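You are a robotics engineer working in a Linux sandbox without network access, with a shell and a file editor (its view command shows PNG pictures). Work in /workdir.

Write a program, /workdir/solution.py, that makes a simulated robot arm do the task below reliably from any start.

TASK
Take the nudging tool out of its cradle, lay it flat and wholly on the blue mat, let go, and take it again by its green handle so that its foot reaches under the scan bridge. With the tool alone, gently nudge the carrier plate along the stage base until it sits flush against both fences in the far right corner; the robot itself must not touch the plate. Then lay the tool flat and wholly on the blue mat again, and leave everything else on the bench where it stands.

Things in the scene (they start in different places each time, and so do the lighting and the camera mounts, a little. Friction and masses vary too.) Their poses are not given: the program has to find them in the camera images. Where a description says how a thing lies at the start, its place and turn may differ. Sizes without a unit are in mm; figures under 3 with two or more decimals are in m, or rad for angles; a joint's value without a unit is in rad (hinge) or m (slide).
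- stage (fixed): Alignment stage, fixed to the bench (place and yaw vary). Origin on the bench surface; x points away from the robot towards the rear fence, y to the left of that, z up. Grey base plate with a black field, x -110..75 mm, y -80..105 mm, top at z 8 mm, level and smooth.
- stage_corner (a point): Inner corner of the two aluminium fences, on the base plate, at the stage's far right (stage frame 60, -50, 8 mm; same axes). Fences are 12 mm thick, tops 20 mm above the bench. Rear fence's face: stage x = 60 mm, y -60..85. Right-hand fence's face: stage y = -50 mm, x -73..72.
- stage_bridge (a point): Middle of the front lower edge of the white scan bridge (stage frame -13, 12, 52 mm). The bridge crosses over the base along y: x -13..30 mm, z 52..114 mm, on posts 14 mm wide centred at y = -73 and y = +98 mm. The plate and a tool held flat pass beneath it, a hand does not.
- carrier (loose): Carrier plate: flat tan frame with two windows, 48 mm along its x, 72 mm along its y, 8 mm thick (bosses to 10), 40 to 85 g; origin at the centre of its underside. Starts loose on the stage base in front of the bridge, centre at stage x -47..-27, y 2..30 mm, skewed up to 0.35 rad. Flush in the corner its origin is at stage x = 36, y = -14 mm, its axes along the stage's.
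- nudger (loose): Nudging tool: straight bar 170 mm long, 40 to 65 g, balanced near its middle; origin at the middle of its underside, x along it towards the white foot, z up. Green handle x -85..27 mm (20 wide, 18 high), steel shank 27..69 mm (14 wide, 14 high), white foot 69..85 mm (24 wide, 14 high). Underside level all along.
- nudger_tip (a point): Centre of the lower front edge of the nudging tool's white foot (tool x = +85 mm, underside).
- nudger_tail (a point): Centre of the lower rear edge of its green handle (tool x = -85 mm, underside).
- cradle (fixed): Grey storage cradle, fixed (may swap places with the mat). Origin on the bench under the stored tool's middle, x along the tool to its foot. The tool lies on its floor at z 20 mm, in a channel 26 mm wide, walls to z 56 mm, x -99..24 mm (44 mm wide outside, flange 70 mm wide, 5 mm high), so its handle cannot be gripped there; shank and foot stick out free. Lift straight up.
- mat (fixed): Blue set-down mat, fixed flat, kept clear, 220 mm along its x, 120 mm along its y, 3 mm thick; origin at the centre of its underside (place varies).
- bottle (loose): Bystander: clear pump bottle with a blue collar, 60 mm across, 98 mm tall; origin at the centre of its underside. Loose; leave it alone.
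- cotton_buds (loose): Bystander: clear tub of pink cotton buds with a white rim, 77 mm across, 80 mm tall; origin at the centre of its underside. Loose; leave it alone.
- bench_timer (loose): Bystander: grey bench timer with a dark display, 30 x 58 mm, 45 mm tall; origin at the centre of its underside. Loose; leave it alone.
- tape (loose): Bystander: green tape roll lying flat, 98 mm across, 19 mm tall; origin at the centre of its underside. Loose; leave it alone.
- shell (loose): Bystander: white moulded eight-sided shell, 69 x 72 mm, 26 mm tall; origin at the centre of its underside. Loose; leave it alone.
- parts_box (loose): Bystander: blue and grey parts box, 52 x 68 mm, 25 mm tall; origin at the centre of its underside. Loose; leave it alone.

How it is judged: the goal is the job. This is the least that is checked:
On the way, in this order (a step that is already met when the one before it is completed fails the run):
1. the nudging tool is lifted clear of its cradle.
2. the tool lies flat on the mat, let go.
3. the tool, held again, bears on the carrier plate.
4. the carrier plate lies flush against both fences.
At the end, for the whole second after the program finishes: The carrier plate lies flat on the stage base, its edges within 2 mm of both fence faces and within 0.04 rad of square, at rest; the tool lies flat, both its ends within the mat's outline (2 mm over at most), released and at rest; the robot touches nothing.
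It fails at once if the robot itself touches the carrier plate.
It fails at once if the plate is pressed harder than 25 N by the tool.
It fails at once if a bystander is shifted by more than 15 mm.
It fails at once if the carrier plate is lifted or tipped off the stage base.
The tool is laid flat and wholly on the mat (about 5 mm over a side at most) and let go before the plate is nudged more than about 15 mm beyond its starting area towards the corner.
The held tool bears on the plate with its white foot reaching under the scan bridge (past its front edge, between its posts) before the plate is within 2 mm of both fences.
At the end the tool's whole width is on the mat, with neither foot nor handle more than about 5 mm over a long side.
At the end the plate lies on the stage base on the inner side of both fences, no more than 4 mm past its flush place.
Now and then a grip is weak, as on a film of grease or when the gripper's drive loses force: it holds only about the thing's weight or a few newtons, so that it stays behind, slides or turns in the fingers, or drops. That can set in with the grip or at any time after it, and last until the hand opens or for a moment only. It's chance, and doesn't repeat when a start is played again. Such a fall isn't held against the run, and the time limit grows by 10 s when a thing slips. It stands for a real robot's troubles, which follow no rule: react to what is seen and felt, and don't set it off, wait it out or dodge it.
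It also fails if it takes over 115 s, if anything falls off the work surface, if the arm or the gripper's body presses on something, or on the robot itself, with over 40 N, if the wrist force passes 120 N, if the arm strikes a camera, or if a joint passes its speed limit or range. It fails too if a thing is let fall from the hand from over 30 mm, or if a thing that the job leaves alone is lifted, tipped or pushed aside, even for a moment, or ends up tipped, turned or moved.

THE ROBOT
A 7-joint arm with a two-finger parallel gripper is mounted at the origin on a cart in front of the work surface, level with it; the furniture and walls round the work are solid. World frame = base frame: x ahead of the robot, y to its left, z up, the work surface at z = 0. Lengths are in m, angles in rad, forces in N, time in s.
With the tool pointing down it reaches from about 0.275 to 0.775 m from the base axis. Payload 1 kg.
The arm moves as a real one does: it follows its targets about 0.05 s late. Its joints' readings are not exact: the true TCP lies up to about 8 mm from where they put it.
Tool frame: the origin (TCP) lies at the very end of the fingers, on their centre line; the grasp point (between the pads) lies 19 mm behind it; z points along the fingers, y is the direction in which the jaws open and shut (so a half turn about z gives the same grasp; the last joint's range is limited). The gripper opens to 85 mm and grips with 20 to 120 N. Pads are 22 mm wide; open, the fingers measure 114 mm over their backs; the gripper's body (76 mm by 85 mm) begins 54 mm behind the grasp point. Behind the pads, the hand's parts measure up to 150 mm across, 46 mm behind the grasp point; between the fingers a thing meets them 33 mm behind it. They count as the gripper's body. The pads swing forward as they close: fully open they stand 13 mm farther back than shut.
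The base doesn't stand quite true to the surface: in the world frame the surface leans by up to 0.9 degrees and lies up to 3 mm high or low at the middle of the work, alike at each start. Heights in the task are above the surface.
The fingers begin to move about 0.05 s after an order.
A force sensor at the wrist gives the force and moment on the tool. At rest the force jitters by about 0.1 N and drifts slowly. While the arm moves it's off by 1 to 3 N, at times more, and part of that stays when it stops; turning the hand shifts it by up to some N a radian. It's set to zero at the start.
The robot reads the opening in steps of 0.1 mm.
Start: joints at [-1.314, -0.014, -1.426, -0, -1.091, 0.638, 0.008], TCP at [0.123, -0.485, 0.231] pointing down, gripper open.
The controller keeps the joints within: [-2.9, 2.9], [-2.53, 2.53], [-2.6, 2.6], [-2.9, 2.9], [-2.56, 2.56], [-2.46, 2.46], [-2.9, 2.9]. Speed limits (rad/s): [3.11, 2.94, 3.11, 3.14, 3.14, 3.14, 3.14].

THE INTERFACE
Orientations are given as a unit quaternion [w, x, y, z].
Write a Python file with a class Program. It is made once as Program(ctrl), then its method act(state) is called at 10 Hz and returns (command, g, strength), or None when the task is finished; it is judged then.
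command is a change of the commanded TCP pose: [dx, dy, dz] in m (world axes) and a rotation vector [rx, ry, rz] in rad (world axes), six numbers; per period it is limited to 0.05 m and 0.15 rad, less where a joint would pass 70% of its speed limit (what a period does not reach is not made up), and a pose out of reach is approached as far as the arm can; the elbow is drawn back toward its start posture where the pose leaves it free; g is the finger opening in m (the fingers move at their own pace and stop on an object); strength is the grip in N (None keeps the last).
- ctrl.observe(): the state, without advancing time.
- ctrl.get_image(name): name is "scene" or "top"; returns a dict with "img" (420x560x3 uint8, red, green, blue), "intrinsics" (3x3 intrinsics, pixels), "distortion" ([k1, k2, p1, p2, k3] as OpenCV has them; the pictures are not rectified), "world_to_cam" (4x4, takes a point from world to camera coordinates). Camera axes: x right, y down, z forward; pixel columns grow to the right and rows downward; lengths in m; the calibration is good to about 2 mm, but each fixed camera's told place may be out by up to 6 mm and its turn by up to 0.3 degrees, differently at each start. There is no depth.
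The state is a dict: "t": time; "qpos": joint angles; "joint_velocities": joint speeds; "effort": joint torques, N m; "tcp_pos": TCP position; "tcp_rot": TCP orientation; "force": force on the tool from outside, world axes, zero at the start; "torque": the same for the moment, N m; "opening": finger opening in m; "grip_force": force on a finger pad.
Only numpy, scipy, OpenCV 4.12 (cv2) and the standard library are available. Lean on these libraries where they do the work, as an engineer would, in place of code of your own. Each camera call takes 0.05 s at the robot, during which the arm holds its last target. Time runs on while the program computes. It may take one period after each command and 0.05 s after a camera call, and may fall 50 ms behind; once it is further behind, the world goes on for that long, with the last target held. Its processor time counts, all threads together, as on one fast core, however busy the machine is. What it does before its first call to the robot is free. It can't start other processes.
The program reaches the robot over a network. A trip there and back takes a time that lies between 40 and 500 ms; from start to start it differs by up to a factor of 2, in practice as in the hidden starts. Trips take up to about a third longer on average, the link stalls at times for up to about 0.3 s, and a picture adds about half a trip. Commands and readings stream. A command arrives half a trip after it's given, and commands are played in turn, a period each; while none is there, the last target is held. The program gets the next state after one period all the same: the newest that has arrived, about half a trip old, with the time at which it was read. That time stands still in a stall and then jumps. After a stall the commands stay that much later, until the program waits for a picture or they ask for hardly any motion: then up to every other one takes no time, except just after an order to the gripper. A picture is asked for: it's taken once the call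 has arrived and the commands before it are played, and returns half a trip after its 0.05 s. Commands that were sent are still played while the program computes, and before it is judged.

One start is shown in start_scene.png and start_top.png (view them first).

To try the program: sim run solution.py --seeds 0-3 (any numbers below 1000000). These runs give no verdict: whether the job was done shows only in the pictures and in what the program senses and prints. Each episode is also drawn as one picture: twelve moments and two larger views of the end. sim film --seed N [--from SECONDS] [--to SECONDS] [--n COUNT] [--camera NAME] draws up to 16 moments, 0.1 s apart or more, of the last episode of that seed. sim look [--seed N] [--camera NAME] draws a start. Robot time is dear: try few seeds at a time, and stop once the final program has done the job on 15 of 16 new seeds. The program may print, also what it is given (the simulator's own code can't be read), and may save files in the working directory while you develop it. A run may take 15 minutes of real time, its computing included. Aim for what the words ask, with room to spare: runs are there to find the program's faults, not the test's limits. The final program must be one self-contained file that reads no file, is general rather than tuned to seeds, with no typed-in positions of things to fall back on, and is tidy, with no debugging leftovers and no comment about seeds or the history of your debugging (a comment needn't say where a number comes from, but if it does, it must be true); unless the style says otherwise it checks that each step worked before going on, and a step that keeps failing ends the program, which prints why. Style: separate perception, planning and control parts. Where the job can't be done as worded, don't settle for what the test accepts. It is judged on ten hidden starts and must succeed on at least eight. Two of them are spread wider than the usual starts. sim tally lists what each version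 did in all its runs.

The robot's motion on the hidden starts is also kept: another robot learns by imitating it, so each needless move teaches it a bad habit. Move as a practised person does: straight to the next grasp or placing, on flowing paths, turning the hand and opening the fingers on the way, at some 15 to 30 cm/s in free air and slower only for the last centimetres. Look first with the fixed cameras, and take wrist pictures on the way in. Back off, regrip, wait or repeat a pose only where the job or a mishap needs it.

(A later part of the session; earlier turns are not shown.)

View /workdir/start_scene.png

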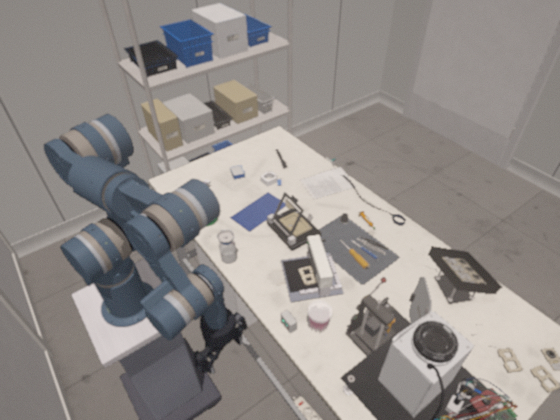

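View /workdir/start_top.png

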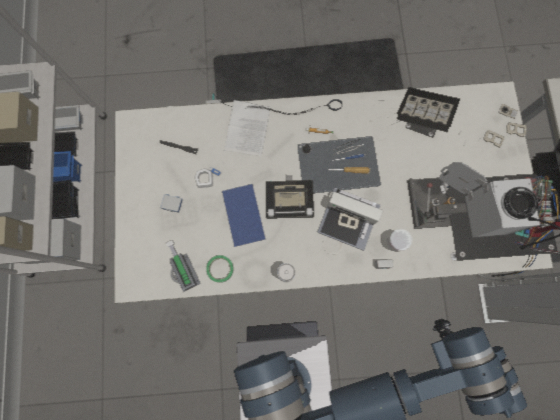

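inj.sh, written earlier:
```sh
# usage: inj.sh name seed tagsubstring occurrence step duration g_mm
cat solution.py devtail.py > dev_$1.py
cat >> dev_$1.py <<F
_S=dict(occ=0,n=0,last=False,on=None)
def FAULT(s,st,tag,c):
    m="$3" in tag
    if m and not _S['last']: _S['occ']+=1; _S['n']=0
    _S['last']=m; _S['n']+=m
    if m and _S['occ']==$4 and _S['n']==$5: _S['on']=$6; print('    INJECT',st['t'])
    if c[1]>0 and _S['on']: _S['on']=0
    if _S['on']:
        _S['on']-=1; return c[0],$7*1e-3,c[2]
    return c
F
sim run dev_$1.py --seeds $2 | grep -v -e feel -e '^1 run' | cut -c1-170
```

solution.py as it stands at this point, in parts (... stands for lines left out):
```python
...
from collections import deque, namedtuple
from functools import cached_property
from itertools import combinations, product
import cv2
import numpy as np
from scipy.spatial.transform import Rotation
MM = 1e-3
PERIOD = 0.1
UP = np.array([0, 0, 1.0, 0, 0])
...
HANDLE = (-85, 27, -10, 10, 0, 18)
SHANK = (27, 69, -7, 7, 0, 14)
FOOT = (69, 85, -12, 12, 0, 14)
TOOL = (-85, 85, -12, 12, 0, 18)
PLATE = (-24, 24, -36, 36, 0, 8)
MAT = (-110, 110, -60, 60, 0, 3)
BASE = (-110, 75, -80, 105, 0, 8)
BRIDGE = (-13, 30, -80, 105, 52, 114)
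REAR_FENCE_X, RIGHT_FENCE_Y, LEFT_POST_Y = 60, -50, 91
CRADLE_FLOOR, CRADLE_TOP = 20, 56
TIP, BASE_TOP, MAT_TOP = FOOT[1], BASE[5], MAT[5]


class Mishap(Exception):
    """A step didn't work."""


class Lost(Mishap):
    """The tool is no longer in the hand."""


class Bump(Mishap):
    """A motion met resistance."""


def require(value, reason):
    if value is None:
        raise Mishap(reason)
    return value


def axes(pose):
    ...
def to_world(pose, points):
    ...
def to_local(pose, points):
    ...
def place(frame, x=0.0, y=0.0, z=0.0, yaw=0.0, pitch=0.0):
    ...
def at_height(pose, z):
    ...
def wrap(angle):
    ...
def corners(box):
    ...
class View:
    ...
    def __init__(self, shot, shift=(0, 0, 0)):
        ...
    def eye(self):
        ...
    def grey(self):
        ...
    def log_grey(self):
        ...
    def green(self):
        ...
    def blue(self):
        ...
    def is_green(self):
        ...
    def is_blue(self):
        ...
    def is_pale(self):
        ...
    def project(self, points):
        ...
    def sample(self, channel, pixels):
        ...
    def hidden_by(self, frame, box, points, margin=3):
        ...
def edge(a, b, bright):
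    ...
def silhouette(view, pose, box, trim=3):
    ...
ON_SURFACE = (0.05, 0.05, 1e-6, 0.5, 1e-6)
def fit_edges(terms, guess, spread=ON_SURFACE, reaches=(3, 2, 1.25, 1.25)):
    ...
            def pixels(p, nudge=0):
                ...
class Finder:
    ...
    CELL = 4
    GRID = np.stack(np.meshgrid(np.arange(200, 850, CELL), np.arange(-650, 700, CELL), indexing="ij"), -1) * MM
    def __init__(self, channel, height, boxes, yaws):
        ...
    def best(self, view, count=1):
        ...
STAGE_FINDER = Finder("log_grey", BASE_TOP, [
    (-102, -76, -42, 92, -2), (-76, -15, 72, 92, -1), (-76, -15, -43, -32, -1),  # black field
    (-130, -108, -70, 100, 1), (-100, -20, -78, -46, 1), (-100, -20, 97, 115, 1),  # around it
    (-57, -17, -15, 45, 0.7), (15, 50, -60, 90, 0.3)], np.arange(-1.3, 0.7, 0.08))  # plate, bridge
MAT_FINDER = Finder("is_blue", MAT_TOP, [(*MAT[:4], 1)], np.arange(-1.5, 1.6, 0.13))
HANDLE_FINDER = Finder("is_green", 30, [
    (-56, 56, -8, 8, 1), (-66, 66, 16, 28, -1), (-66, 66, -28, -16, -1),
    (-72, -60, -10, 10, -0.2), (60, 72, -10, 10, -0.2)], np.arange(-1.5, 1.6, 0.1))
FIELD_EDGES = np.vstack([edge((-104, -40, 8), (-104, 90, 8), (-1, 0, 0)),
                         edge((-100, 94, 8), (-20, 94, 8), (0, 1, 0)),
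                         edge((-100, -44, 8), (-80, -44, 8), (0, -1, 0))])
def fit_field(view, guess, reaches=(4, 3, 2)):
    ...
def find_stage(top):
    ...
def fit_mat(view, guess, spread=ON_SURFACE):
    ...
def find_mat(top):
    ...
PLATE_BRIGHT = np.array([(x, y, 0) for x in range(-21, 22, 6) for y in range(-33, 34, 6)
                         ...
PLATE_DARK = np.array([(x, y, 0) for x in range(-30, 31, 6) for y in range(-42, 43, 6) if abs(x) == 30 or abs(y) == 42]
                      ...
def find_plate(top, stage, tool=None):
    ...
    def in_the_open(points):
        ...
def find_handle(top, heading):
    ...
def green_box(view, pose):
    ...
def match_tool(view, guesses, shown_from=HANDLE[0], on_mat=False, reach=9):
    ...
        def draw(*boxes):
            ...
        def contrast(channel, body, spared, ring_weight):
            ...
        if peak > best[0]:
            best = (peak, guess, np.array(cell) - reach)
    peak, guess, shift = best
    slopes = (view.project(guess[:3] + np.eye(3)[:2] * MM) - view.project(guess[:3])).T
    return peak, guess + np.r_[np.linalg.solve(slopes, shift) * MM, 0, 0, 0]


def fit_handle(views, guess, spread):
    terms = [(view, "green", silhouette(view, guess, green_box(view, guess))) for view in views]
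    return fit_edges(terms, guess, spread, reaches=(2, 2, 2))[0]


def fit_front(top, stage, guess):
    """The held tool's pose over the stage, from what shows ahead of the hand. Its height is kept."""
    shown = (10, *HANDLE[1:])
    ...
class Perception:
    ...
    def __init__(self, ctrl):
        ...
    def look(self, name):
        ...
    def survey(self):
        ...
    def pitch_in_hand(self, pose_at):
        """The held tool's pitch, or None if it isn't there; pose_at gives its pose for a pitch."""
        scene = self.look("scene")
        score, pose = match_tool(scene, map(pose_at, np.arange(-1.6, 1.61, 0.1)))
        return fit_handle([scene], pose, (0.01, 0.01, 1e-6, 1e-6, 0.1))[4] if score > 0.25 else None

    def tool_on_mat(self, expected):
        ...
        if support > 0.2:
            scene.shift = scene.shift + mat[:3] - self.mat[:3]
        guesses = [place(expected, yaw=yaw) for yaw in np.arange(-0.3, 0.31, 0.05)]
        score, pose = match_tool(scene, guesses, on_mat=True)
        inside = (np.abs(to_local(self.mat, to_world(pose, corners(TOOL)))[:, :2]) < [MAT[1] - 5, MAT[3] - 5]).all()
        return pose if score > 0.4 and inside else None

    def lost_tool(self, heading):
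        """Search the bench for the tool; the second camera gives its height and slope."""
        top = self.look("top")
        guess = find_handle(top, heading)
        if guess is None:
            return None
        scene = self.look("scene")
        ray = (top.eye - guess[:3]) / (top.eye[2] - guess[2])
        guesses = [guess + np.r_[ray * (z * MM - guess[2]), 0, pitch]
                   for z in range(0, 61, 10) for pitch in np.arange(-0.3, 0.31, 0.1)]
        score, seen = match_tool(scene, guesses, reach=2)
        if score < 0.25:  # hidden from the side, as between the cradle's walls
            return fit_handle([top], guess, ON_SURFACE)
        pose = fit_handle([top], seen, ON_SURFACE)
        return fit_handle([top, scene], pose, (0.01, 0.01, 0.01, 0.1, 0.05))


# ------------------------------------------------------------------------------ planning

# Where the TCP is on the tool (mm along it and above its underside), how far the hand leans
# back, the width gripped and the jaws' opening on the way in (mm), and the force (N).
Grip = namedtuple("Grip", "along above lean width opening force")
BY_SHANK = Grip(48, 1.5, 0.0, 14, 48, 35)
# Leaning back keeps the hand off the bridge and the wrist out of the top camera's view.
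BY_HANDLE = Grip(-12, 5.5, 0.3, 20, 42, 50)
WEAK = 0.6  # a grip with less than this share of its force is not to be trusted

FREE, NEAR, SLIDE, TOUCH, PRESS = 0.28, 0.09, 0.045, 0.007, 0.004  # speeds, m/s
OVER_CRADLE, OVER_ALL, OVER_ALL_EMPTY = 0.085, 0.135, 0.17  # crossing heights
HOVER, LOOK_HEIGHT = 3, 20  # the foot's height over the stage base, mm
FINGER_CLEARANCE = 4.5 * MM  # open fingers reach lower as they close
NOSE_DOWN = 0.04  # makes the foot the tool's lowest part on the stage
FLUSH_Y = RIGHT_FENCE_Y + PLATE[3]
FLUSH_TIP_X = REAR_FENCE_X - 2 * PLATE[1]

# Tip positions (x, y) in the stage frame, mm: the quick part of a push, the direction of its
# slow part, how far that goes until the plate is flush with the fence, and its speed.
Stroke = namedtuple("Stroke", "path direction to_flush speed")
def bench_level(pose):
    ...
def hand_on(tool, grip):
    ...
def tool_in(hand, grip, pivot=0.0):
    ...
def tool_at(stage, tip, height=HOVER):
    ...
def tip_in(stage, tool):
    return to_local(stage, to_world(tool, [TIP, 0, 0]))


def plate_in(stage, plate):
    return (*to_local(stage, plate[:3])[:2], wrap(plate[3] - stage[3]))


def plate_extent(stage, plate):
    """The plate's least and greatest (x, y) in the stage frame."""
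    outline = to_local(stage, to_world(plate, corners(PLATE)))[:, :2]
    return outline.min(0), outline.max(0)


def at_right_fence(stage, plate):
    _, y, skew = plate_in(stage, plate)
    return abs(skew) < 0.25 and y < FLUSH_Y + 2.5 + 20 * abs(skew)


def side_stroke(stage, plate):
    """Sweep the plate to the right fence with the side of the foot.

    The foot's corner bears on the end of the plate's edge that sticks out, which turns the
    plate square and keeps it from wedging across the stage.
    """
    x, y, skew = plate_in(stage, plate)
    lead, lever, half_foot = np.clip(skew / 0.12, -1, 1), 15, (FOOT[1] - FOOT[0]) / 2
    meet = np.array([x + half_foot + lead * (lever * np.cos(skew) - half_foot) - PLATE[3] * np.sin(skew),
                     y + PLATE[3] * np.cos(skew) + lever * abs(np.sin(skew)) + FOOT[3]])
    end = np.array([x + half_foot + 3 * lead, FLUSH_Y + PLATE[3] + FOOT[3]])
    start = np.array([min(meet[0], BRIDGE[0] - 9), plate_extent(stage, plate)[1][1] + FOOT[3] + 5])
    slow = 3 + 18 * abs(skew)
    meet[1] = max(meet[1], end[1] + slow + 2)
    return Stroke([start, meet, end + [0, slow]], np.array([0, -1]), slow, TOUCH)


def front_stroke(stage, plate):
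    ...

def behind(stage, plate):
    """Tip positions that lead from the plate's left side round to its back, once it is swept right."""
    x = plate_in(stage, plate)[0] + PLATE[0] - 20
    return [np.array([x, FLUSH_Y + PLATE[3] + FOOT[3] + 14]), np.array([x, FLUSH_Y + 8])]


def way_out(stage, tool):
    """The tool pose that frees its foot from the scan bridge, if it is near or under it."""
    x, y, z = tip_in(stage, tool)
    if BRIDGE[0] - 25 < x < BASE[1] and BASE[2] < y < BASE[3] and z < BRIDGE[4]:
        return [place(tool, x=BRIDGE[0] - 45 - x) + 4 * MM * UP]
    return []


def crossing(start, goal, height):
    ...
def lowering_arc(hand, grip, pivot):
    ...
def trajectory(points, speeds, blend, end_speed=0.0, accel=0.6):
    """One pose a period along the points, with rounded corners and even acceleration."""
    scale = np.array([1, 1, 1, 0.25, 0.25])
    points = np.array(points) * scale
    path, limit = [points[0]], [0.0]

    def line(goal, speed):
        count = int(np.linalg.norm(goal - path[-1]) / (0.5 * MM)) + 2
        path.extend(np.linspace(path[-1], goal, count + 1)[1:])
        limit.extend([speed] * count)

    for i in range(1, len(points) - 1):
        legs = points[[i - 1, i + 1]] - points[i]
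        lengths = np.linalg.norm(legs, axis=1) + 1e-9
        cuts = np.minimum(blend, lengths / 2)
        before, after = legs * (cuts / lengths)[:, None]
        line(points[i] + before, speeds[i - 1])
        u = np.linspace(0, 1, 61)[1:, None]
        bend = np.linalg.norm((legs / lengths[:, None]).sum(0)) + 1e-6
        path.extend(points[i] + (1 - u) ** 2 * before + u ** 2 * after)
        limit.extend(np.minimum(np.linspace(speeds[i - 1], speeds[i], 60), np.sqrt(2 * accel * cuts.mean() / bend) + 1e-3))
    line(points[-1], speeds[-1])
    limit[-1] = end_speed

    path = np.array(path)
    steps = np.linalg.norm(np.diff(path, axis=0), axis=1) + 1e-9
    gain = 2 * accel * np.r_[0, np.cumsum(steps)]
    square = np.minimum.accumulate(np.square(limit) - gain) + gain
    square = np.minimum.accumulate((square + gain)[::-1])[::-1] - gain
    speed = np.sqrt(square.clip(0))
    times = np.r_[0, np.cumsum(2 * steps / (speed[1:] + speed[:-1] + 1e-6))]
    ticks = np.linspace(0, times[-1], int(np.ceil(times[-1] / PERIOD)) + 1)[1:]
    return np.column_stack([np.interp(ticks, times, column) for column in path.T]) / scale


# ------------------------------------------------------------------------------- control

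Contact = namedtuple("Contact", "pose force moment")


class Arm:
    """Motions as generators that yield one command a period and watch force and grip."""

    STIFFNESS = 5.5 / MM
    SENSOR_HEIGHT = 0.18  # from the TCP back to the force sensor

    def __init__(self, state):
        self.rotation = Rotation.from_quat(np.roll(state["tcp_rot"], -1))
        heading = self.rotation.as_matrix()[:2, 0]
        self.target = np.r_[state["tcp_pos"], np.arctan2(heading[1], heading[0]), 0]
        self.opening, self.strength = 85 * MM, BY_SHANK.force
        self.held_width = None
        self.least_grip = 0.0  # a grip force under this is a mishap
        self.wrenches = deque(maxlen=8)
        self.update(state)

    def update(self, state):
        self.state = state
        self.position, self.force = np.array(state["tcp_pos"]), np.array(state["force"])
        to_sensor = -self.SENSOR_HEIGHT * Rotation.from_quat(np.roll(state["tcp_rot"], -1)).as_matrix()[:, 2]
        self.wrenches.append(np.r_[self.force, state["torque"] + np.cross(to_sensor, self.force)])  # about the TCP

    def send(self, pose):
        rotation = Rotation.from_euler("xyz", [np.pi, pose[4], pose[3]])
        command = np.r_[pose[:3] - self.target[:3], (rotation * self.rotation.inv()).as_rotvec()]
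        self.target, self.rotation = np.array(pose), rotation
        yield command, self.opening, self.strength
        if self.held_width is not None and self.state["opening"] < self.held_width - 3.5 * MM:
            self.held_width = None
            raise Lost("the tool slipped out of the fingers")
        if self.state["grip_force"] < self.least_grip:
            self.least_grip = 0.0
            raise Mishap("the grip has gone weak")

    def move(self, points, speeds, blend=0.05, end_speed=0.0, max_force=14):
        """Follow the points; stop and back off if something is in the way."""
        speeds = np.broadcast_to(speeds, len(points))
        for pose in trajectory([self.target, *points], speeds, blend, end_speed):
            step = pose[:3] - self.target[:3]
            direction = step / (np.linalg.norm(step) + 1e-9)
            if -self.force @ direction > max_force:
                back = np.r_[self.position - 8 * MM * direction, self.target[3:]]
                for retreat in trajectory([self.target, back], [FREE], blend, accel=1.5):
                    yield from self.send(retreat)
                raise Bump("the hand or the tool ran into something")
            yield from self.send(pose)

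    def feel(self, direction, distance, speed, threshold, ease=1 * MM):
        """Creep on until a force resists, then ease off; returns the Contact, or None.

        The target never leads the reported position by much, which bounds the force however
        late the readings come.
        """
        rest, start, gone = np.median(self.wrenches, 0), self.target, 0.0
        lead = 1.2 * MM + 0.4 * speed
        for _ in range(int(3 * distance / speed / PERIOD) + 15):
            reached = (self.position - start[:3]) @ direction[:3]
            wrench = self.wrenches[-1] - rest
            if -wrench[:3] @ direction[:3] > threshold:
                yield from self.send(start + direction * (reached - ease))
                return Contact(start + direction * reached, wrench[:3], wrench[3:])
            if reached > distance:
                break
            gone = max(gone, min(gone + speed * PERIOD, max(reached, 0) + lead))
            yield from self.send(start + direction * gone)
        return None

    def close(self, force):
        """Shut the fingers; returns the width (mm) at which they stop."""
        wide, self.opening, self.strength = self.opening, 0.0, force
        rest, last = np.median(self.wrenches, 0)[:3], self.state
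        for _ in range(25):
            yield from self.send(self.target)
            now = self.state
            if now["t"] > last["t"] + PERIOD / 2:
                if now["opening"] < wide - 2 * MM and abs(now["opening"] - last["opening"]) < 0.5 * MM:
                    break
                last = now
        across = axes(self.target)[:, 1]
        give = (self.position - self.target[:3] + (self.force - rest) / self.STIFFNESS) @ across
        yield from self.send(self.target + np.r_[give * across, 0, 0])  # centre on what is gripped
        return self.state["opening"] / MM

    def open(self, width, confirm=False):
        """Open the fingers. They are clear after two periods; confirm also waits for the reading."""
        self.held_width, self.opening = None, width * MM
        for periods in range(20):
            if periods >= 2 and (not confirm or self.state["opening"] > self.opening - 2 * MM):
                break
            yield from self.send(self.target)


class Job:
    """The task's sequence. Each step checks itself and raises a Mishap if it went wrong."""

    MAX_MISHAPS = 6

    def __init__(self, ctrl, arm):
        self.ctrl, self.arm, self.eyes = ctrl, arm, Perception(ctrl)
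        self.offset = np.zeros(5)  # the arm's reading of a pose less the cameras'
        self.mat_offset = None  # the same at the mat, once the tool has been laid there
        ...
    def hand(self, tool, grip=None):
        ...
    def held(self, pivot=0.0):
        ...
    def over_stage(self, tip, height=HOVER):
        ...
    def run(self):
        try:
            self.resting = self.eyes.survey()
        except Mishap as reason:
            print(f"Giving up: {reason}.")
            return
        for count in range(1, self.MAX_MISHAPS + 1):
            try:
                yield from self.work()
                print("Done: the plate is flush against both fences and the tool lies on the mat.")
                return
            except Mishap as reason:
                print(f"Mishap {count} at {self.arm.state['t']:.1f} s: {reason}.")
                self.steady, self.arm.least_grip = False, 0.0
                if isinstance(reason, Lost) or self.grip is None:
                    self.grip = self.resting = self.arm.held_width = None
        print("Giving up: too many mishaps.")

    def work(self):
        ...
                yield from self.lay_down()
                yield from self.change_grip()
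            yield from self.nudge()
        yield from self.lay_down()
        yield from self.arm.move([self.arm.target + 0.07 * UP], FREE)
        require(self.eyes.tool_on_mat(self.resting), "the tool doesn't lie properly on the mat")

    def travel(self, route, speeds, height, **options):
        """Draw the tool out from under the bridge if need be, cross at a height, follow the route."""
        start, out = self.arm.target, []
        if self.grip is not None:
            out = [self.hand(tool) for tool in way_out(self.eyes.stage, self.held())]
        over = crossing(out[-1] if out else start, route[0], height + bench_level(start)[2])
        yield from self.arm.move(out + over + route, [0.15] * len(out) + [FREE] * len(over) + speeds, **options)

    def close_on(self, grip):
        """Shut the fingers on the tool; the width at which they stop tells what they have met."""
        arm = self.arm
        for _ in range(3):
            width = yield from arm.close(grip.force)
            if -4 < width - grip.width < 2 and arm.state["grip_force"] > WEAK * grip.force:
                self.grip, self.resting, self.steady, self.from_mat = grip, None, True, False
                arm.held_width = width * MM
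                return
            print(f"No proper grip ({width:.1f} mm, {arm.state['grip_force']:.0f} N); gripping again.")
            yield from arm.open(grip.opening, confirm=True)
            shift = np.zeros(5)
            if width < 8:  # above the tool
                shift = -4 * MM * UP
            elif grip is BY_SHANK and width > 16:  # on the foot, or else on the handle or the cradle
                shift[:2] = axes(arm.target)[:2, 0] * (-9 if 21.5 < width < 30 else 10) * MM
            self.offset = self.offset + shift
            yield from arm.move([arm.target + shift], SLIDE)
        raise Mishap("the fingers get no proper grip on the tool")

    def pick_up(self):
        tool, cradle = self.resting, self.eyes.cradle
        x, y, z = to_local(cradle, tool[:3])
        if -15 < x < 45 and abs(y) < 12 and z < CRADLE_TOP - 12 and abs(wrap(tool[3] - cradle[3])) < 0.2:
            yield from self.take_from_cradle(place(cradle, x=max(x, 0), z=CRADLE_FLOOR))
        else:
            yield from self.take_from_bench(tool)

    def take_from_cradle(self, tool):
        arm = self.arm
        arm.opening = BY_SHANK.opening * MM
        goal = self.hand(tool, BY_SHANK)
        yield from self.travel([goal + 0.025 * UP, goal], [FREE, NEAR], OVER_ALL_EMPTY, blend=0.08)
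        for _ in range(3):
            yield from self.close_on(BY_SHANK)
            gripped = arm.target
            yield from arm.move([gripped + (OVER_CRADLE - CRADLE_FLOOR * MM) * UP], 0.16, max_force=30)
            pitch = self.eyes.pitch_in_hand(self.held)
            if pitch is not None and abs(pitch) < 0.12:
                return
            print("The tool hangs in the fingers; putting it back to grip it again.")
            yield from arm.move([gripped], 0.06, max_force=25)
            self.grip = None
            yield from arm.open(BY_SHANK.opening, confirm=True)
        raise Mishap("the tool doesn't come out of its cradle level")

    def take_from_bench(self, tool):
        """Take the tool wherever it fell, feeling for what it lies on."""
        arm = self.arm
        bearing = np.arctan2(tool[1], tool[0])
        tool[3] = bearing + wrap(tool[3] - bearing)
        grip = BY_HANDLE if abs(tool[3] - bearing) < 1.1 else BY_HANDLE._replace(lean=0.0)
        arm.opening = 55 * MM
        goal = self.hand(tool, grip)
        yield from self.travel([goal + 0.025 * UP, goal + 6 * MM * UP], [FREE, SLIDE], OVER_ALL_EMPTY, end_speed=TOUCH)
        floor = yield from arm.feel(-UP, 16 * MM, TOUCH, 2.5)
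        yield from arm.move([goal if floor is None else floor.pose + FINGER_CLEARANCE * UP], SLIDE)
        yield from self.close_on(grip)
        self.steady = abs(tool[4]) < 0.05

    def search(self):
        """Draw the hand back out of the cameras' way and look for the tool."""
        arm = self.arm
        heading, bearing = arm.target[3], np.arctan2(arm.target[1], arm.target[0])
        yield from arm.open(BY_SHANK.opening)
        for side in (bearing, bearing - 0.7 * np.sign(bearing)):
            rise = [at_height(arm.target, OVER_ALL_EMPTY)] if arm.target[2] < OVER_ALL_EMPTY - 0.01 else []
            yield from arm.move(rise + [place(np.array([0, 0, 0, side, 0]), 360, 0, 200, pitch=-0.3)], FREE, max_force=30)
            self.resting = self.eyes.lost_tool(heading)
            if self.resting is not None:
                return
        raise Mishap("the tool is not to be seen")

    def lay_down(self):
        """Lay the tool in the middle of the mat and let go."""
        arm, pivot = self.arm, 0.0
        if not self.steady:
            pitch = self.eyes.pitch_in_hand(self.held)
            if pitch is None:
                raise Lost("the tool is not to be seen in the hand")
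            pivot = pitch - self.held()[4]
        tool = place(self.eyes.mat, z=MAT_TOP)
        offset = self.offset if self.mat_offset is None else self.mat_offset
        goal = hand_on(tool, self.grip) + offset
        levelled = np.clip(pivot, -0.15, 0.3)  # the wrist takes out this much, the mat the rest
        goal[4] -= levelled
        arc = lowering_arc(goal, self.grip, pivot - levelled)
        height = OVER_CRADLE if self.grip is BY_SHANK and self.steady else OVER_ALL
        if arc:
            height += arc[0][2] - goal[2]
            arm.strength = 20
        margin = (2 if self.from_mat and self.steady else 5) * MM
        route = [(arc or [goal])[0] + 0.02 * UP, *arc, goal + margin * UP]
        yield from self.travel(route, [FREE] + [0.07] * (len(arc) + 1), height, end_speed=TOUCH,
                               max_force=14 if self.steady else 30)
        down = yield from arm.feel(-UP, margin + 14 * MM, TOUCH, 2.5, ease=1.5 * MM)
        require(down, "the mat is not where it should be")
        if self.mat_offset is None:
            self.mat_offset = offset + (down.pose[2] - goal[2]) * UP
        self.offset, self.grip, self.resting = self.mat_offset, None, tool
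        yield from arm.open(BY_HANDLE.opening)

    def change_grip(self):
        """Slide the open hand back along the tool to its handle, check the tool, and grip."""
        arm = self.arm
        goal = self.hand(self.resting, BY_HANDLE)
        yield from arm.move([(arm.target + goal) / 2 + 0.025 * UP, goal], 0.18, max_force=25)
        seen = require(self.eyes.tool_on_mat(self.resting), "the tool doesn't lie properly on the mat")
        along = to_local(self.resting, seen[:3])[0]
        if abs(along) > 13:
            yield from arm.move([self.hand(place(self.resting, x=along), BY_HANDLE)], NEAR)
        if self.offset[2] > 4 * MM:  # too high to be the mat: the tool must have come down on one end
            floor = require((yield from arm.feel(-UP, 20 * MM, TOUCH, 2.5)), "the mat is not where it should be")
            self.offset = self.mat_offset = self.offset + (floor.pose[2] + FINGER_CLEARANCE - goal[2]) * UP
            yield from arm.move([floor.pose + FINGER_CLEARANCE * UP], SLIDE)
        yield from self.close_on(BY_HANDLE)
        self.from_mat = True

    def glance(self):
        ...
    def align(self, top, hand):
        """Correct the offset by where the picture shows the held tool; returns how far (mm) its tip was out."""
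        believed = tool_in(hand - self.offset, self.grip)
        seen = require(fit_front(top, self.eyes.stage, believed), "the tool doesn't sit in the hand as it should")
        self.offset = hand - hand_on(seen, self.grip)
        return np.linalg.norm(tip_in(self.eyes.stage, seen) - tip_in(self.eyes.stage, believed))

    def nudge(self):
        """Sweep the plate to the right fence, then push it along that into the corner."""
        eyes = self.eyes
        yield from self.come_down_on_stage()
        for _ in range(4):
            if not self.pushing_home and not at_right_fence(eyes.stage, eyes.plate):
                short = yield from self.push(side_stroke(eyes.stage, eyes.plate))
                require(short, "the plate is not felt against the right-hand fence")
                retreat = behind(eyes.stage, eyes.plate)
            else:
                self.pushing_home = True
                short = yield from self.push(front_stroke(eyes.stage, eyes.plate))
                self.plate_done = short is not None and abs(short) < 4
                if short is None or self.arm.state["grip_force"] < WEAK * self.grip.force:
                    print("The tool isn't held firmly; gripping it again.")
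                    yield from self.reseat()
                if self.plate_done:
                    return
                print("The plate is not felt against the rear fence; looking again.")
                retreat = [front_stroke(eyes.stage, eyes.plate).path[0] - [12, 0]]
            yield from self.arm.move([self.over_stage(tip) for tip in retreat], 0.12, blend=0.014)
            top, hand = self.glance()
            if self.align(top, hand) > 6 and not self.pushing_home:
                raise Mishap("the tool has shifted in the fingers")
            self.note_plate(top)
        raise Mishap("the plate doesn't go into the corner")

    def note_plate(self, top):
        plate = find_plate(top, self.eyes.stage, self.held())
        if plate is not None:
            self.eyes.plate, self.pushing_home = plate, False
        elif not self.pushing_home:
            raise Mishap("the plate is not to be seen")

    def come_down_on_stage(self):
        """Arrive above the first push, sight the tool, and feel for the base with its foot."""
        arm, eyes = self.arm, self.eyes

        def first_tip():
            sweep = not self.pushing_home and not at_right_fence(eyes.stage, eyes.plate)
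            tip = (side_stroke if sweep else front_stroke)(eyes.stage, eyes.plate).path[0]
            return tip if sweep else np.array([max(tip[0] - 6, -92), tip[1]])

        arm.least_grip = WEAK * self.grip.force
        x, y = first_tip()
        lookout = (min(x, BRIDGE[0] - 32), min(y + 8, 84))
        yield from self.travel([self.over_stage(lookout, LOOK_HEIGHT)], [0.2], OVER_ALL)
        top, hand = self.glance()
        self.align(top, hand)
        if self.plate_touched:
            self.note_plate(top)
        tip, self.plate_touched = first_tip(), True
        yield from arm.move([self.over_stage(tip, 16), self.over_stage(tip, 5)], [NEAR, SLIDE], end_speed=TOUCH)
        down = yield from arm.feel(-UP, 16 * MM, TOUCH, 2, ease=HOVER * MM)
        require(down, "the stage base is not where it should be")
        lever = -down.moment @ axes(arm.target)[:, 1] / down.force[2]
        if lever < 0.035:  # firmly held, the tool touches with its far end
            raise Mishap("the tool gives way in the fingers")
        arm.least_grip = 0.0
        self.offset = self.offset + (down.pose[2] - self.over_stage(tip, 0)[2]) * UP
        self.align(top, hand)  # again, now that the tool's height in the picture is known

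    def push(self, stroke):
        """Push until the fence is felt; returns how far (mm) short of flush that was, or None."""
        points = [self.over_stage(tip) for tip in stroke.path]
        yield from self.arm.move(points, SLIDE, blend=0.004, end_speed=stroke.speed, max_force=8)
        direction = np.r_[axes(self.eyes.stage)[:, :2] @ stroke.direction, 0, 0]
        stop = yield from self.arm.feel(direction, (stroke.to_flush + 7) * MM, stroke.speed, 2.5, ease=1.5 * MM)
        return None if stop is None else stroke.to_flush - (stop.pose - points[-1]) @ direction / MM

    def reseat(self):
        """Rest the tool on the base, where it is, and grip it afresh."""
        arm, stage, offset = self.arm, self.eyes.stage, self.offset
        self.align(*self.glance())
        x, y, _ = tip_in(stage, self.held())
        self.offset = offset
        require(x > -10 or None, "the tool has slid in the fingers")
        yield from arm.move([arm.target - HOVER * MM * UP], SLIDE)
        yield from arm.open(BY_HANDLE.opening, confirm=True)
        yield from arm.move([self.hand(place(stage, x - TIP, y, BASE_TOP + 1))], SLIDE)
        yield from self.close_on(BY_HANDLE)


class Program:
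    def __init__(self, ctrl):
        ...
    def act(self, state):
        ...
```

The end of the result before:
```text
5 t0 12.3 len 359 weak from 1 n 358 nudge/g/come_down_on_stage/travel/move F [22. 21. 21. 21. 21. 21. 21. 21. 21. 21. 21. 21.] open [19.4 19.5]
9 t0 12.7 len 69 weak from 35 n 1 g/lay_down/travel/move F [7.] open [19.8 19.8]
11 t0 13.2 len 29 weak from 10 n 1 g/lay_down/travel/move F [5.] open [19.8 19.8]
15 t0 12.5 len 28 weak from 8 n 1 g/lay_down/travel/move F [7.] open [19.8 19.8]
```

```bash
cd /workdir; python3 - <<'E'
s=open('solution.py').read()
def rep(a,b):
    global s
    assert a in s,a
    s=s.replace(a,b)
def span(a,b,new):
    global s
    i=s.index(a); j=s.index(b,i); s=s[:i]+new+s[j:]
rep("CRADLE_FLOOR, CRADLE_TOP = 20, 56\n","CRADLE = (-99, 24, -22, 22, 0, 56)\nCRADLE_FLOOR = 20\n")
rep("CRADLE_TOP - 12","CRADLE[5] - 12")
rep('''class Bump(Mishap):
    """A motion met resistance."""


''','')
rep("raise Bump(","raise Mishap(")
span("    def lost_tool","# ------------------------------------------------------------------------------ planning",'''    def lost_tool(self, heading):
        """Search the bench for the tool; the second camera tells how high it lies."""
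        top = self.look("top")
        guess = find_handle(top, heading)
        if guess is None:
            return None
        ray = np.r_[(top.eye - guess[:3]) / (top.eye[2] - guess[2]), 0, 0]
        guesses = [guess + ray * (z * MM - guess[2]) for z in range(0, 61, 4)]
        score, seen = match_tool(self.look("scene"), guesses, reach=0)
        return fit_handle([top], seen if score > 0.3 else guesses[0], ON_SURFACE)


''')
rep("    start = np.array([min(meet[0], BRIDGE[0] - 9), plate_extent(stage, plate)[1][1] + FOOT[3] + 5])\n",
'''    lane = to_local(stage, to_world(plate, corners(PLATE)))[:, 1].max() + FOOT[3] + 5
    near_post = lane + FOOT[3] > LEFT_POST_Y - 8
    start = np.array([min(meet[0], BRIDGE[0] - 9) if near_post else meet[0], lane])
''')
span("def plate_extent","def at_right_fence","")
rep("def way_out(",'''def clearest_grip(tool, obstacles):
    """A grip on a fallen tool that keeps the open hand away from the (frame, box) obstacles."""
    hull = [(x, y * half_width, z) for x in (-15, 0, 15) for y in np.linspace(-1, 1, 13)
            for z, half_width in ((0, 40), (20, 46), (40, 56), (60, 72), (90, 72))]
    hull += list(product((-42, 42), (-30, 0, 30), (73, 120)))

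    def merit(grip):
        points = to_world(place(tool, grip.along, 0, grip.above, pitch=-grip.lean), hull)
        room = 20
        for frame, box in obstacles:
            local = to_local(frame, points)
            outside = np.maximum(box[0::2] - local, local - box[1::2])
            room = min(room, outside.max(1).min())
        return room - abs(grip.along) / 20

    facing_out = np.cos(tool[3] - np.arctan2(tool[1], tool[0])) > 0.4
    return max((Grip(along, 5.5, lean, 14 if along > SHANK[0] else 20, 50, 50)
                for along in (0, -20, -40, -60, -72, 48) for lean in (0.0, 0.3 * facing_out)), key=merit)


def way_out(''')
span("        self.held_width = None\n        self.least","        self.wrenches =",'''        self.held_width = None  # the opening at which the tool was gripped
        self.watch_grip = False  # a fall in grip force is to raise a Mishap
''')
span('''        if self.state["grip_force"] < self.least_grip''','    def feel','''
    def grip_is_weak(self):
        return self.state["grip_force"] < WEAK * self.strength

    def check_grip(self, braking=()):
        if self.watch_grip and self.grip_is_weak():
            self.watch_grip = False
            for pose in braking:
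                yield from self.send(pose)
            raise Mishap("the grip has gone weak")

    def move(self, points, speeds, blend=0.05, end_speed=0.0, max_force=14):
        """Follow the points; stop and back off if something is in the way."""
        poses = trajectory([self.target, *points], np.broadcast_to(speeds, len(points)), blend, end_speed)
        for i, pose in enumerate(poses):
            step = pose[:3] - self.target[:3]
            direction = step / (np.linalg.norm(step) + 1e-9)
            if -self.force @ direction > max_force:
                back = np.r_[self.position - 8 * MM * direction, self.target[3:]]
                for retreat in trajectory([self.target, back], [FREE], blend, accel=1.5):
                    yield from self.send(retreat)
                raise Mishap("the hand or the tool ran into something")
            yield from self.send(pose)
            ahead = poses[min(i + 1, len(poses) - 1)] - pose
            yield from self.check_grip(braking=(pose + share * ahead for share in (0.7, 1.0)))

    def settle(self):
        """Wait until the arm has really arrived."""
        for _ in range(10):
            if np.linalg.norm(self.position - self.target[:3]) < 1.5 * MM:
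                return
            yield from self.send(self.target)

''')
rep('''            yield from self.send(start + direction * gone)
''','''            yield from self.send(start + direction * gone)
            yield from self.check_grip()
''')
rep("self.held_width, self.opening = None, width * MM","self.held_width, self.watch_grip, self.opening = None, False, width * MM")
rep("self.steady, self.arm.least_grip = False, 0.0","self.steady = self.arm.watch_grip = False")
rep('''and arm.state["grip_force"] > WEAK * grip.force:''','''and not arm.grip_is_weak():''')
rep("                arm.held_width = width * MM\n","                arm.held_width, arm.watch_grip = width * MM, True\n")
rep('''            gripped = arm.target
''','''            gripped, arm.watch_grip = arm.target, False  # here the picture judges the grip
''')
rep('''            if pitch is not None and abs(pitch) < 0.12:
''','''            if pitch is not None and abs(pitch) < 0.14 and not arm.grip_is_weak():
                arm.watch_grip = True
''')
rep("The tool hangs in the fingers; putting","The tool isn't held firm and level; putting")
span("    def take_from_bench","    def search",'''    def take_from_bench(self, tool):
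        """Take the tool wherever it fell, coming down with care and feeling for what it lies on."""
        arm, eyes = self.arm, self.eyes
        bearing = np.arctan2(tool[1], tool[0])
        tool[3] = bearing + wrap(tool[3] - bearing)
        grip = clearest_grip(tool, [(eyes.cradle, CRADLE), (eyes.stage, BRIDGE), (eyes.plate, (*PLATE[:5], 20))])
        arm.opening = grip.opening * MM
        goal = self.hand(tool, grip)
        yield from self.travel([goal + 0.08 * UP, goal + 4 * MM * UP], [FREE, 0.025], OVER_ALL_EMPTY,
                               blend=0.02, end_speed=TOUCH, max_force=5)
        floor = yield from arm.feel(-UP, 22 * MM, TOUCH, 2.5, ease=FINGER_CLEARANCE)
        if floor is None:
            yield from arm.move([goal], SLIDE)
        yield from arm.settle()
        yield from self.close_on(grip)
        self.steady = False

''')
span("        if not self.steady:\n            pitch","        levelled =",'''        tool = place(self.eyes.mat, z=MAT_TOP)
        offset = self.offset if self.mat_offset is None else self.mat_offset
        goal = hand_on(tool, self.grip) + offset
        if not self.steady:
            if np.linalg.norm((arm.target - goal)[:2]) > 0.02:
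                out = self.way_out()
                clear = (out or [arm.target])[-1]
                yield from arm.move(out + [at_height(clear, max(clear[2], OVER_ALL))], 0.15, max_force=30)
            pitch = self.eyes.pitch_in_hand(self.held)
            pivot = 0.0 if pitch is None else pitch - self.held()[4]
''')
span("    def travel","    def close_on",'''    def way_out(self):
        return [] if self.grip is None else [self.hand(tool) for tool in way_out(self.eyes.stage, self.held())]

    def travel(self, route, speeds, height, **options):
        """Draw the tool out from under the bridge if need be, cross at a height, follow the route."""
        out = self.way_out()
        start = (out or [self.arm.target])[-1]
        over = crossing(start, route[0], height + bench_level(start)[2])
        yield from self.arm.move(out + over + route, [0.15] * len(out) + [FREE] * len(over) + speeds, **options)

''')
rep('''            floor = require((yield from arm.feel(-UP, 20 * MM, TOUCH, 2.5)), "the mat is not where it should be")
''','''            floor = yield from arm.feel(-UP, 20 * MM, TOUCH, 2.5, ease=FINGER_CLEARANCE)
            require(floor, "the mat is not where it should be")
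''')
rep("            yield from arm.move([floor.pose + FINGER_CLEARANCE * UP], SLIDE)\n","            yield from arm.settle()\n")
rep("FINGER_CLEARANCE = 4.5 * MM","FINGER_CLEARANCE = 5 * MM")
rep("        arm.least_grip = 0.0\n","")
rep("        arm.least_grip = WEAK * self.grip.force\n","")
span("    def reseat","class Program","\n")
span("    def nudge","    def note_plate",'''    def nudge(self):
        """Sweep the plate to the right fence, then push it along that into the corner."""
        eyes = self.eyes
        yield from self.come_down_on_stage()
        for _ in range(4):
            if self.must_sweep():
                yield from self.push(side_stroke(eyes.stage, eyes.plate))
                retreat = behind(eyes.stage, eyes.plate)
            else:
                self.pushing_home, stroke = True, front_stroke(eyes.stage, eyes.plate)
                self.plate_done = abs((yield from self.push(stroke))) < 4
                if self.plate_done:
                    return
                print("The plate didn't stop at its flush place; looking again.")
                retreat = [stroke.path[0] - [12, 0]]
            yield from self.arm.move([self.over_stage(tip) for tip in retreat], 0.12, blend=0.014)
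            top, hand = self.glance()
            if self.align(top, hand) > 7:
                raise Mishap("the tool has shifted in the fingers")
            self.note_plate(top)
        raise Mishap("the plate doesn't go into the corner")

    def must_sweep(self):
        return not self.pushing_home and not at_right_fence(self.eyes.stage, self.eyes.plate)

''')
rep('''            sweep = not self.pushing_home and not at_right_fence(eyes.stage, eyes.plate)
            tip = (side_stroke if sweep else front_stroke)(eyes.stage, eyes.plate).path[0]
            return tip if sweep else np.array([max(tip[0] - 6, -92), tip[1]])
''','''            if self.must_sweep():
                return side_stroke(eyes.stage, eyes.plate).path[0]
            return front_stroke(eyes.stage, eyes.plate).path[0] - [6, 0]
''')
rep("returns how far (mm) short of flush that was, or None.","returns how far (mm) short of flush that was.")
rep("        return None if stop is None else stroke.to_flush","        require(stop, \"the plate is not felt against the fence\")\n        return stroke.to_flush")
rep('''def fit_handle(views, guess, spread):
    terms = [(view, "green", silhouette(view, guess, green_box(view, guess))) for view in views]
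    return fit_edges(terms, guess, spread, reaches=(2, 2, 2))[0]''','''def fit_handle(view, guess, spread):
    terms = [(view, "green", silhouette(view, guess, green_box(view, guess)))]
    return fit_edges(terms, guess, spread, reaches=(2, 2, 2))[0]''')
rep("fit_handle([scene]","fit_handle(scene"); rep("fit_handle([top]","fit_handle(top")
open('solution.py','w').write(s)
E
bash inj.sh c 22 lay_down/travel 1 4 2 14.4; bash inj.sh a 24 take_from_cradle/move 1 2 3 20; bash inj.sh b 25 lay_down/travel 1 5 1 13.98;  bash inj.sh d 26 push/move 2 8 99 19.95
```

```text
seed 22: ran (47.84 s, 0.36 s of it while the program computed)
  peaks (forces smoothed over 0.04 s; joint_speed as a share of its limit): {'wrist_N': 19.25, 'joint_speed': 0.41}
  printed:
        pitch_in_hand 0.03
        INJECT 7.5167
    Mishap 1 at 8.1 s: the grip has gone weak.
    Mishap 2 at 8.2 s: the tool slipped out of the fingers.
        lost_tool [557.46 159.82  -0.     0.4    0.  ]
        pitch_in_hand 0.049
        lay_down (array([ 0.  ,  0.  , -0.27]), 24.7)
        tool_on_mat (array([-3.87, -5.82]), -0.0)
        come_down_on_stage (array([5.22, 1.62, 1.3 ]), array([-2.41,  1.43]), array([-28.99,   2.95,   0.01]))
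        push -0.7
        note_plate (array([-29.46, -13.33,  -0.02]), array([5.29, 1.37, 1.29]))
        push 1.0
        lay_down (array([ 0.  ,  0.  , -0.27]), 44.4)
        tool_on_mat (array([ 3.34, -2.92]), 0.05)
    Done: the plate is flush against both fences and the tool lies on the mat.
        saved 21
seed 22 drawn, picture: /workdir/pics/film_47_22.png
seed 24: ran (39.14 s, 0.38 s of it while the program computed)
  peaks (forces smoothed over 0.04 s; joint_speed as a share of its limit): {'wrist_N': 29.28, 'joint_speed': 0.4}
  printed:
        INJECT 6.325
        pitch_in_hand None
    The tool isn't held firm and level; putting it back to grip it again.
    Mishap 1 at 7.3 s: the tool slipped out of the fingers.
        lost_tool [491.61 366.18  -0.     0.28   0.  ]
        pitch_in_hand 0.07
        lay_down (array([0.  , 0.  , 0.84]), 17.2)
        tool_on_mat (array([-6.82, -0.35]), -0.0)
        come_down_on_stage (array([ 7.77, -2.76,  0.61]), array([ 1.02, -5.25]), array([-33.94,  17.41,  -0.3 ]))
        push -2.4
        note_plate (array([-36.16, -13.64,  -0.02]), array([ 6.87, -4.21,  0.59]))
        push 0.8
        lay_down (array([0.  , 0.  , 0.84]), 36.2)
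        tool_on_mat (array([-6.82, -0.35]), 0.05)
    Done: the plate is flush against both fences and the tool lies on the mat.
        saved 22
seed 24 drawn, picture: /workdir/pics/film_48_24.png
seed 25: ran (38.13 s, 0.25 s of it while the program computed)
  peaks (forces smoothed over 0.04 s; joint_speed as a share of its limit): {'wrist_N': 15.89, 'joint_speed': 0.31}
  printed:
    No proper grip (17.7 mm, 34 N); gripping again.
        pitch_in_hand -0.056
        INJECT 9.425
    Mishap 1 at 9.9 s: the grip has gone weak.
        pitch_in_hand -0.14
        lay_down (array([8.99, 4.37, 5.69]), 13.2)
        tool_on_mat (array([-2.19, -6.99]), -0.0)
        come_down_on_stage (array([5.89, 3.65, 0.28]), array([ 0.4 , -4.01]), array([-36.45,   7.77,   0.27]))
        push -2.1
        note_plate (array([-36.18, -14.5 ,  -0.02]), array([4.78, 4.81, 0.29]))
        push 0.2
        lay_down (array([ 8.99,  4.37, -0.36]), 35.0)
        tool_on_mat (array([ 4.78, -6.57]), -0.0)
    Done: the plate is flush against both fences and the tool lies on the mat.
        saved 23
seed 25 drawn, picture: /workdir/pics/film_49_25.png
seed 26: ran (57.87 s, 0.31 s of it while the program computed)
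  peaks (forces smoothed over 0.04 s; joint_speed as a share of its limit): {'wrist_N': 18.67, 'joint_speed': 0.34}
  printed:
        pitch_in_hand 0.052
        lay_down (array([0. , 0. , 0.1]), 10.4)
        tool_on_mat (array([0., 0.]), 0.05)
    No proper grip (19.5 mm, 22 N); gripping again.
        come_down_on_stage (array([ 2.6 , -2.9 ,  1.74]), array([1.15, 0.57]), array([-29.61,  16.76,  -0.25]))
        push -3.3
        note_plate (array([-28.91, -14.21,  -0.  ]), array([ 2.63, -4.47,  1.72]))
        INJECT 24.7583
    Mishap 1 at 25.3 s: the grip has gone weak.
        pitch_in_hand 0.05
        lay_down (array([0. , 0. , 0.1]), 31.9)
        tool_on_mat (array([0., 0.]), -0.0)
    Mishap 2 at 35.0 s: the grip has gone weak.
        pitch_in_hand 0.157
        lay_down (array([0. , 0. , 0.1]), 38.0)
        tool_on_mat (array([0., 0.]), 0.05)
        note_plate (array([ -2.58, -14.15,  -0.02]), array([ 0.91, -3.63,  0.06]))
        come_down_on_stage (array([ 0.96, -3.07,  0.22]), array([1.15, 0.57]), array([ -2.58, -14.15,  -0.02]))
        push 1.5
        lay_down (array([0. , 0. , 0.1]), 54.4)
        tool_on_mat (array([7.7 , 2.43]), 0.05)
    Done: the plate is flush against both fences and the tool lies on the mat.
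        saved 24
seed 26 drawn, picture: /workdir/pics/film_50_26.png
```

```bash
cd /workdir; sed -i 's/BY_SHANK = Grip(48,/BY_SHANK = Grip(51,/; s/MAX_MISHAPS = 6/MAX_MISHAPS = 8/; s/-72, 48)/-72, BY_SHANK.along)/' solution.py
bash inj.sh a 27 lay_down/travel 1 7 3 14.02; bash inj.sh b 28 push/move 2 12 8 26;  bash inj.sh c 29 lay_down/travel 2 12 4 24; bash inj.sh d 30 come_down_on_stage/move 1 1 4 24
```

```text
seed 27: ran (37.25 s, 0.31 s of it while the program computed)
  peaks (forces smoothed over 0.04 s; joint_speed as a share of its limit): {'wrist_N': 27.55, 'joint_speed': 0.32}
  printed:
        pitch_in_hand 0.006
        INJECT 7.7583
    Mishap 1 at 8.4 s: the grip has gone weak.
        pitch_in_hand -0.603
        lay_down (array([0.  , 0.  , 2.16]), 13.2)
        tool_on_mat (array([-4.42, -5.56]), -0.0)
        come_down_on_stage (array([ 2.21, -1.02,  2.19]), array([-0.78,  2.79]), array([-26.82,  24.13,  -0.21]))
        push -2.5
        note_plate (array([-24.76, -13.24,   0.  ]), array([ 2.24, -1.59,  2.19]))
        push 1.1
        lay_down (array([0.  , 0.  , 2.16]), 34.1)
        tool_on_mat (array([-4.42, -5.55]), 0.05)
    Done: the plate is flush against both fences and the tool lies on the mat.
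        saved 25
seed 27 drawn, picture: /workdir/pics/film_51_27.png
seed 28: ran (54.0 s, 0.25 s of it while the program computed)
  peaks (forces smoothed over 0.04 s; joint_speed as a share of its limit): {'wrist_N': 28.2, 'joint_speed': 0.33}
  printed:
        pitch_in_hand 0.021
        lay_down (array([0.  , 0.  , 0.51]), 10.1)
        tool_on_mat (array([-2.86,  3.57]), 0.05)
        come_down_on_stage (array([ 3.63, -5.63, -0.26]), array([-2.7 ,  0.02]), array([-44.14,  10.81,   0.31]))
        push -2.7
        note_plate (array([-43.76, -13.76,  -0.  ]), array([ 3.86, -6.16, -0.26]))
        INJECT 23.2583
    Mishap 1 at 23.9 s: the grip has gone weak.
        pitch_in_hand -0.05
        lay_down (array([0.  , 0.  , 0.51]), 29.5)
        tool_on_mat (array([-13.29,   5.36]), -0.0)
    Mishap 2 at 32.2 s: the grip has gone weak.
        pitch_in_hand 0.071
        lay_down (array([0.  , 0.  , 0.51]), 34.7)
        tool_on_mat (array([4.71, 5.35]), -0.0)
        note_plate (array([-13.76, -13.1 ,  -0.02]), array([-2.49, -2.29,  0.49]))
        come_down_on_stage (array([-2.08, -1.57,  0.67]), array([-2.7 ,  0.02]), array([-13.76, -13.1 ,  -0.02]))
        push 1.0
        lay_down (array([0.  , 0.  , 0.51]), 51.0)
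        tool_on_mat (array([4.71, 5.34]), -0.0)
    Done: the plate is flush against both fences and the tool lies on the mat.
        saved 26
seed 28 drawn, picture: /workdir/pics/film_52_28.png
seed 29: ran (45.39 s, 0.35 s of it while the program computed)
  peaks (forces smoothed over 0.04 s; joint_speed as a share of its limit): {'wrist_N': 24.78, 'joint_speed': 0.43}
  printed:
        pitch_in_hand 0.058
        lay_down (array([0.  , 0.  , 0.17]), 9.9)
        tool_on_mat (array([-4.21, -5.59]), -0.05)
        come_down_on_stage (array([-1.67,  1.91, -0.1 ]), array([ 5.5 , -2.94]), array([-43.97,   2.32,  -0.1 ]))
        push -1.2
        note_plate (array([-41.89, -13.39,  -0.02]), array([-1.82,  1.78, -0.1 ]))
        push 1.2
        INJECT 25.1917
    Mishap 1 at 25.7 s: the grip has gone weak.
        pitch_in_hand None
    Mishap 2 at 26.2 s: the tool slipped out of the fingers.
        lost_tool [ 421.28 -188.85    4.      0.01   -0.  ]
        pitch_in_hand -0.14
        lay_down (array([0.  , 0.  , 0.17]), 42.4)
        tool_on_mat (array([-7.41, -2.4 ]), -0.0)
    Done: the plate is flush against both fences and the tool lies on the mat.
        saved 27
seed 29 drawn, picture: /workdir/pics/film_53_29.png
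seed 30: ran (55.48 s, 0.4 s of it while the program computed)
  peaks (forces smoothed over 0.04 s; joint_speed as a share of its limit): {'wrist_N': 26.56, 'joint_speed': 0.48}
  printed:
        pitch_in_hand -0.021
        lay_down (array([0.  , 0.  , 1.14]), 10.3)
        tool_on_mat (array([-4.99, -3.51]), -0.0)
        INJECT 14.9667
    Mishap 1 at 15.8 s: the grip has gone weak.
    Mishap 2 at 15.9 s: the tool slipped out of the fingers.
        lost_tool [ 447.8  -203.54    4.     -0.31    0.  ]
        pitch_in_hand -0.081
        lay_down (array([0.  , 0.  , 1.14]), 32.9)
        tool_on_mat (array([-9.98, -7.01]), 0.05)
        note_plate (array([-30.53,  25.  ,  -0.27]), array([-0.49,  1.87,  1.16]))
        come_down_on_stage (array([-0.06,  2.2 , -0.53]), array([5.78, 0.99]), array([-30.53,  25.  ,  -0.27]))
        push -2.6
        note_plate (array([-29.57, -13.72,   0.  ]), array([ 0.63,  1.43, -0.54]))
        push 1.4
        lay_down (array([0.  , 0.  , 1.14]), 52.6)
        tool_on_mat (array([-4.99, -3.5 ]), 0.05)
    Done: the plate is flush against both fences and the tool lies on the mat.
        saved 28
seed 30 drawn, picture: /workdir/pics/film_54_30.png
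```

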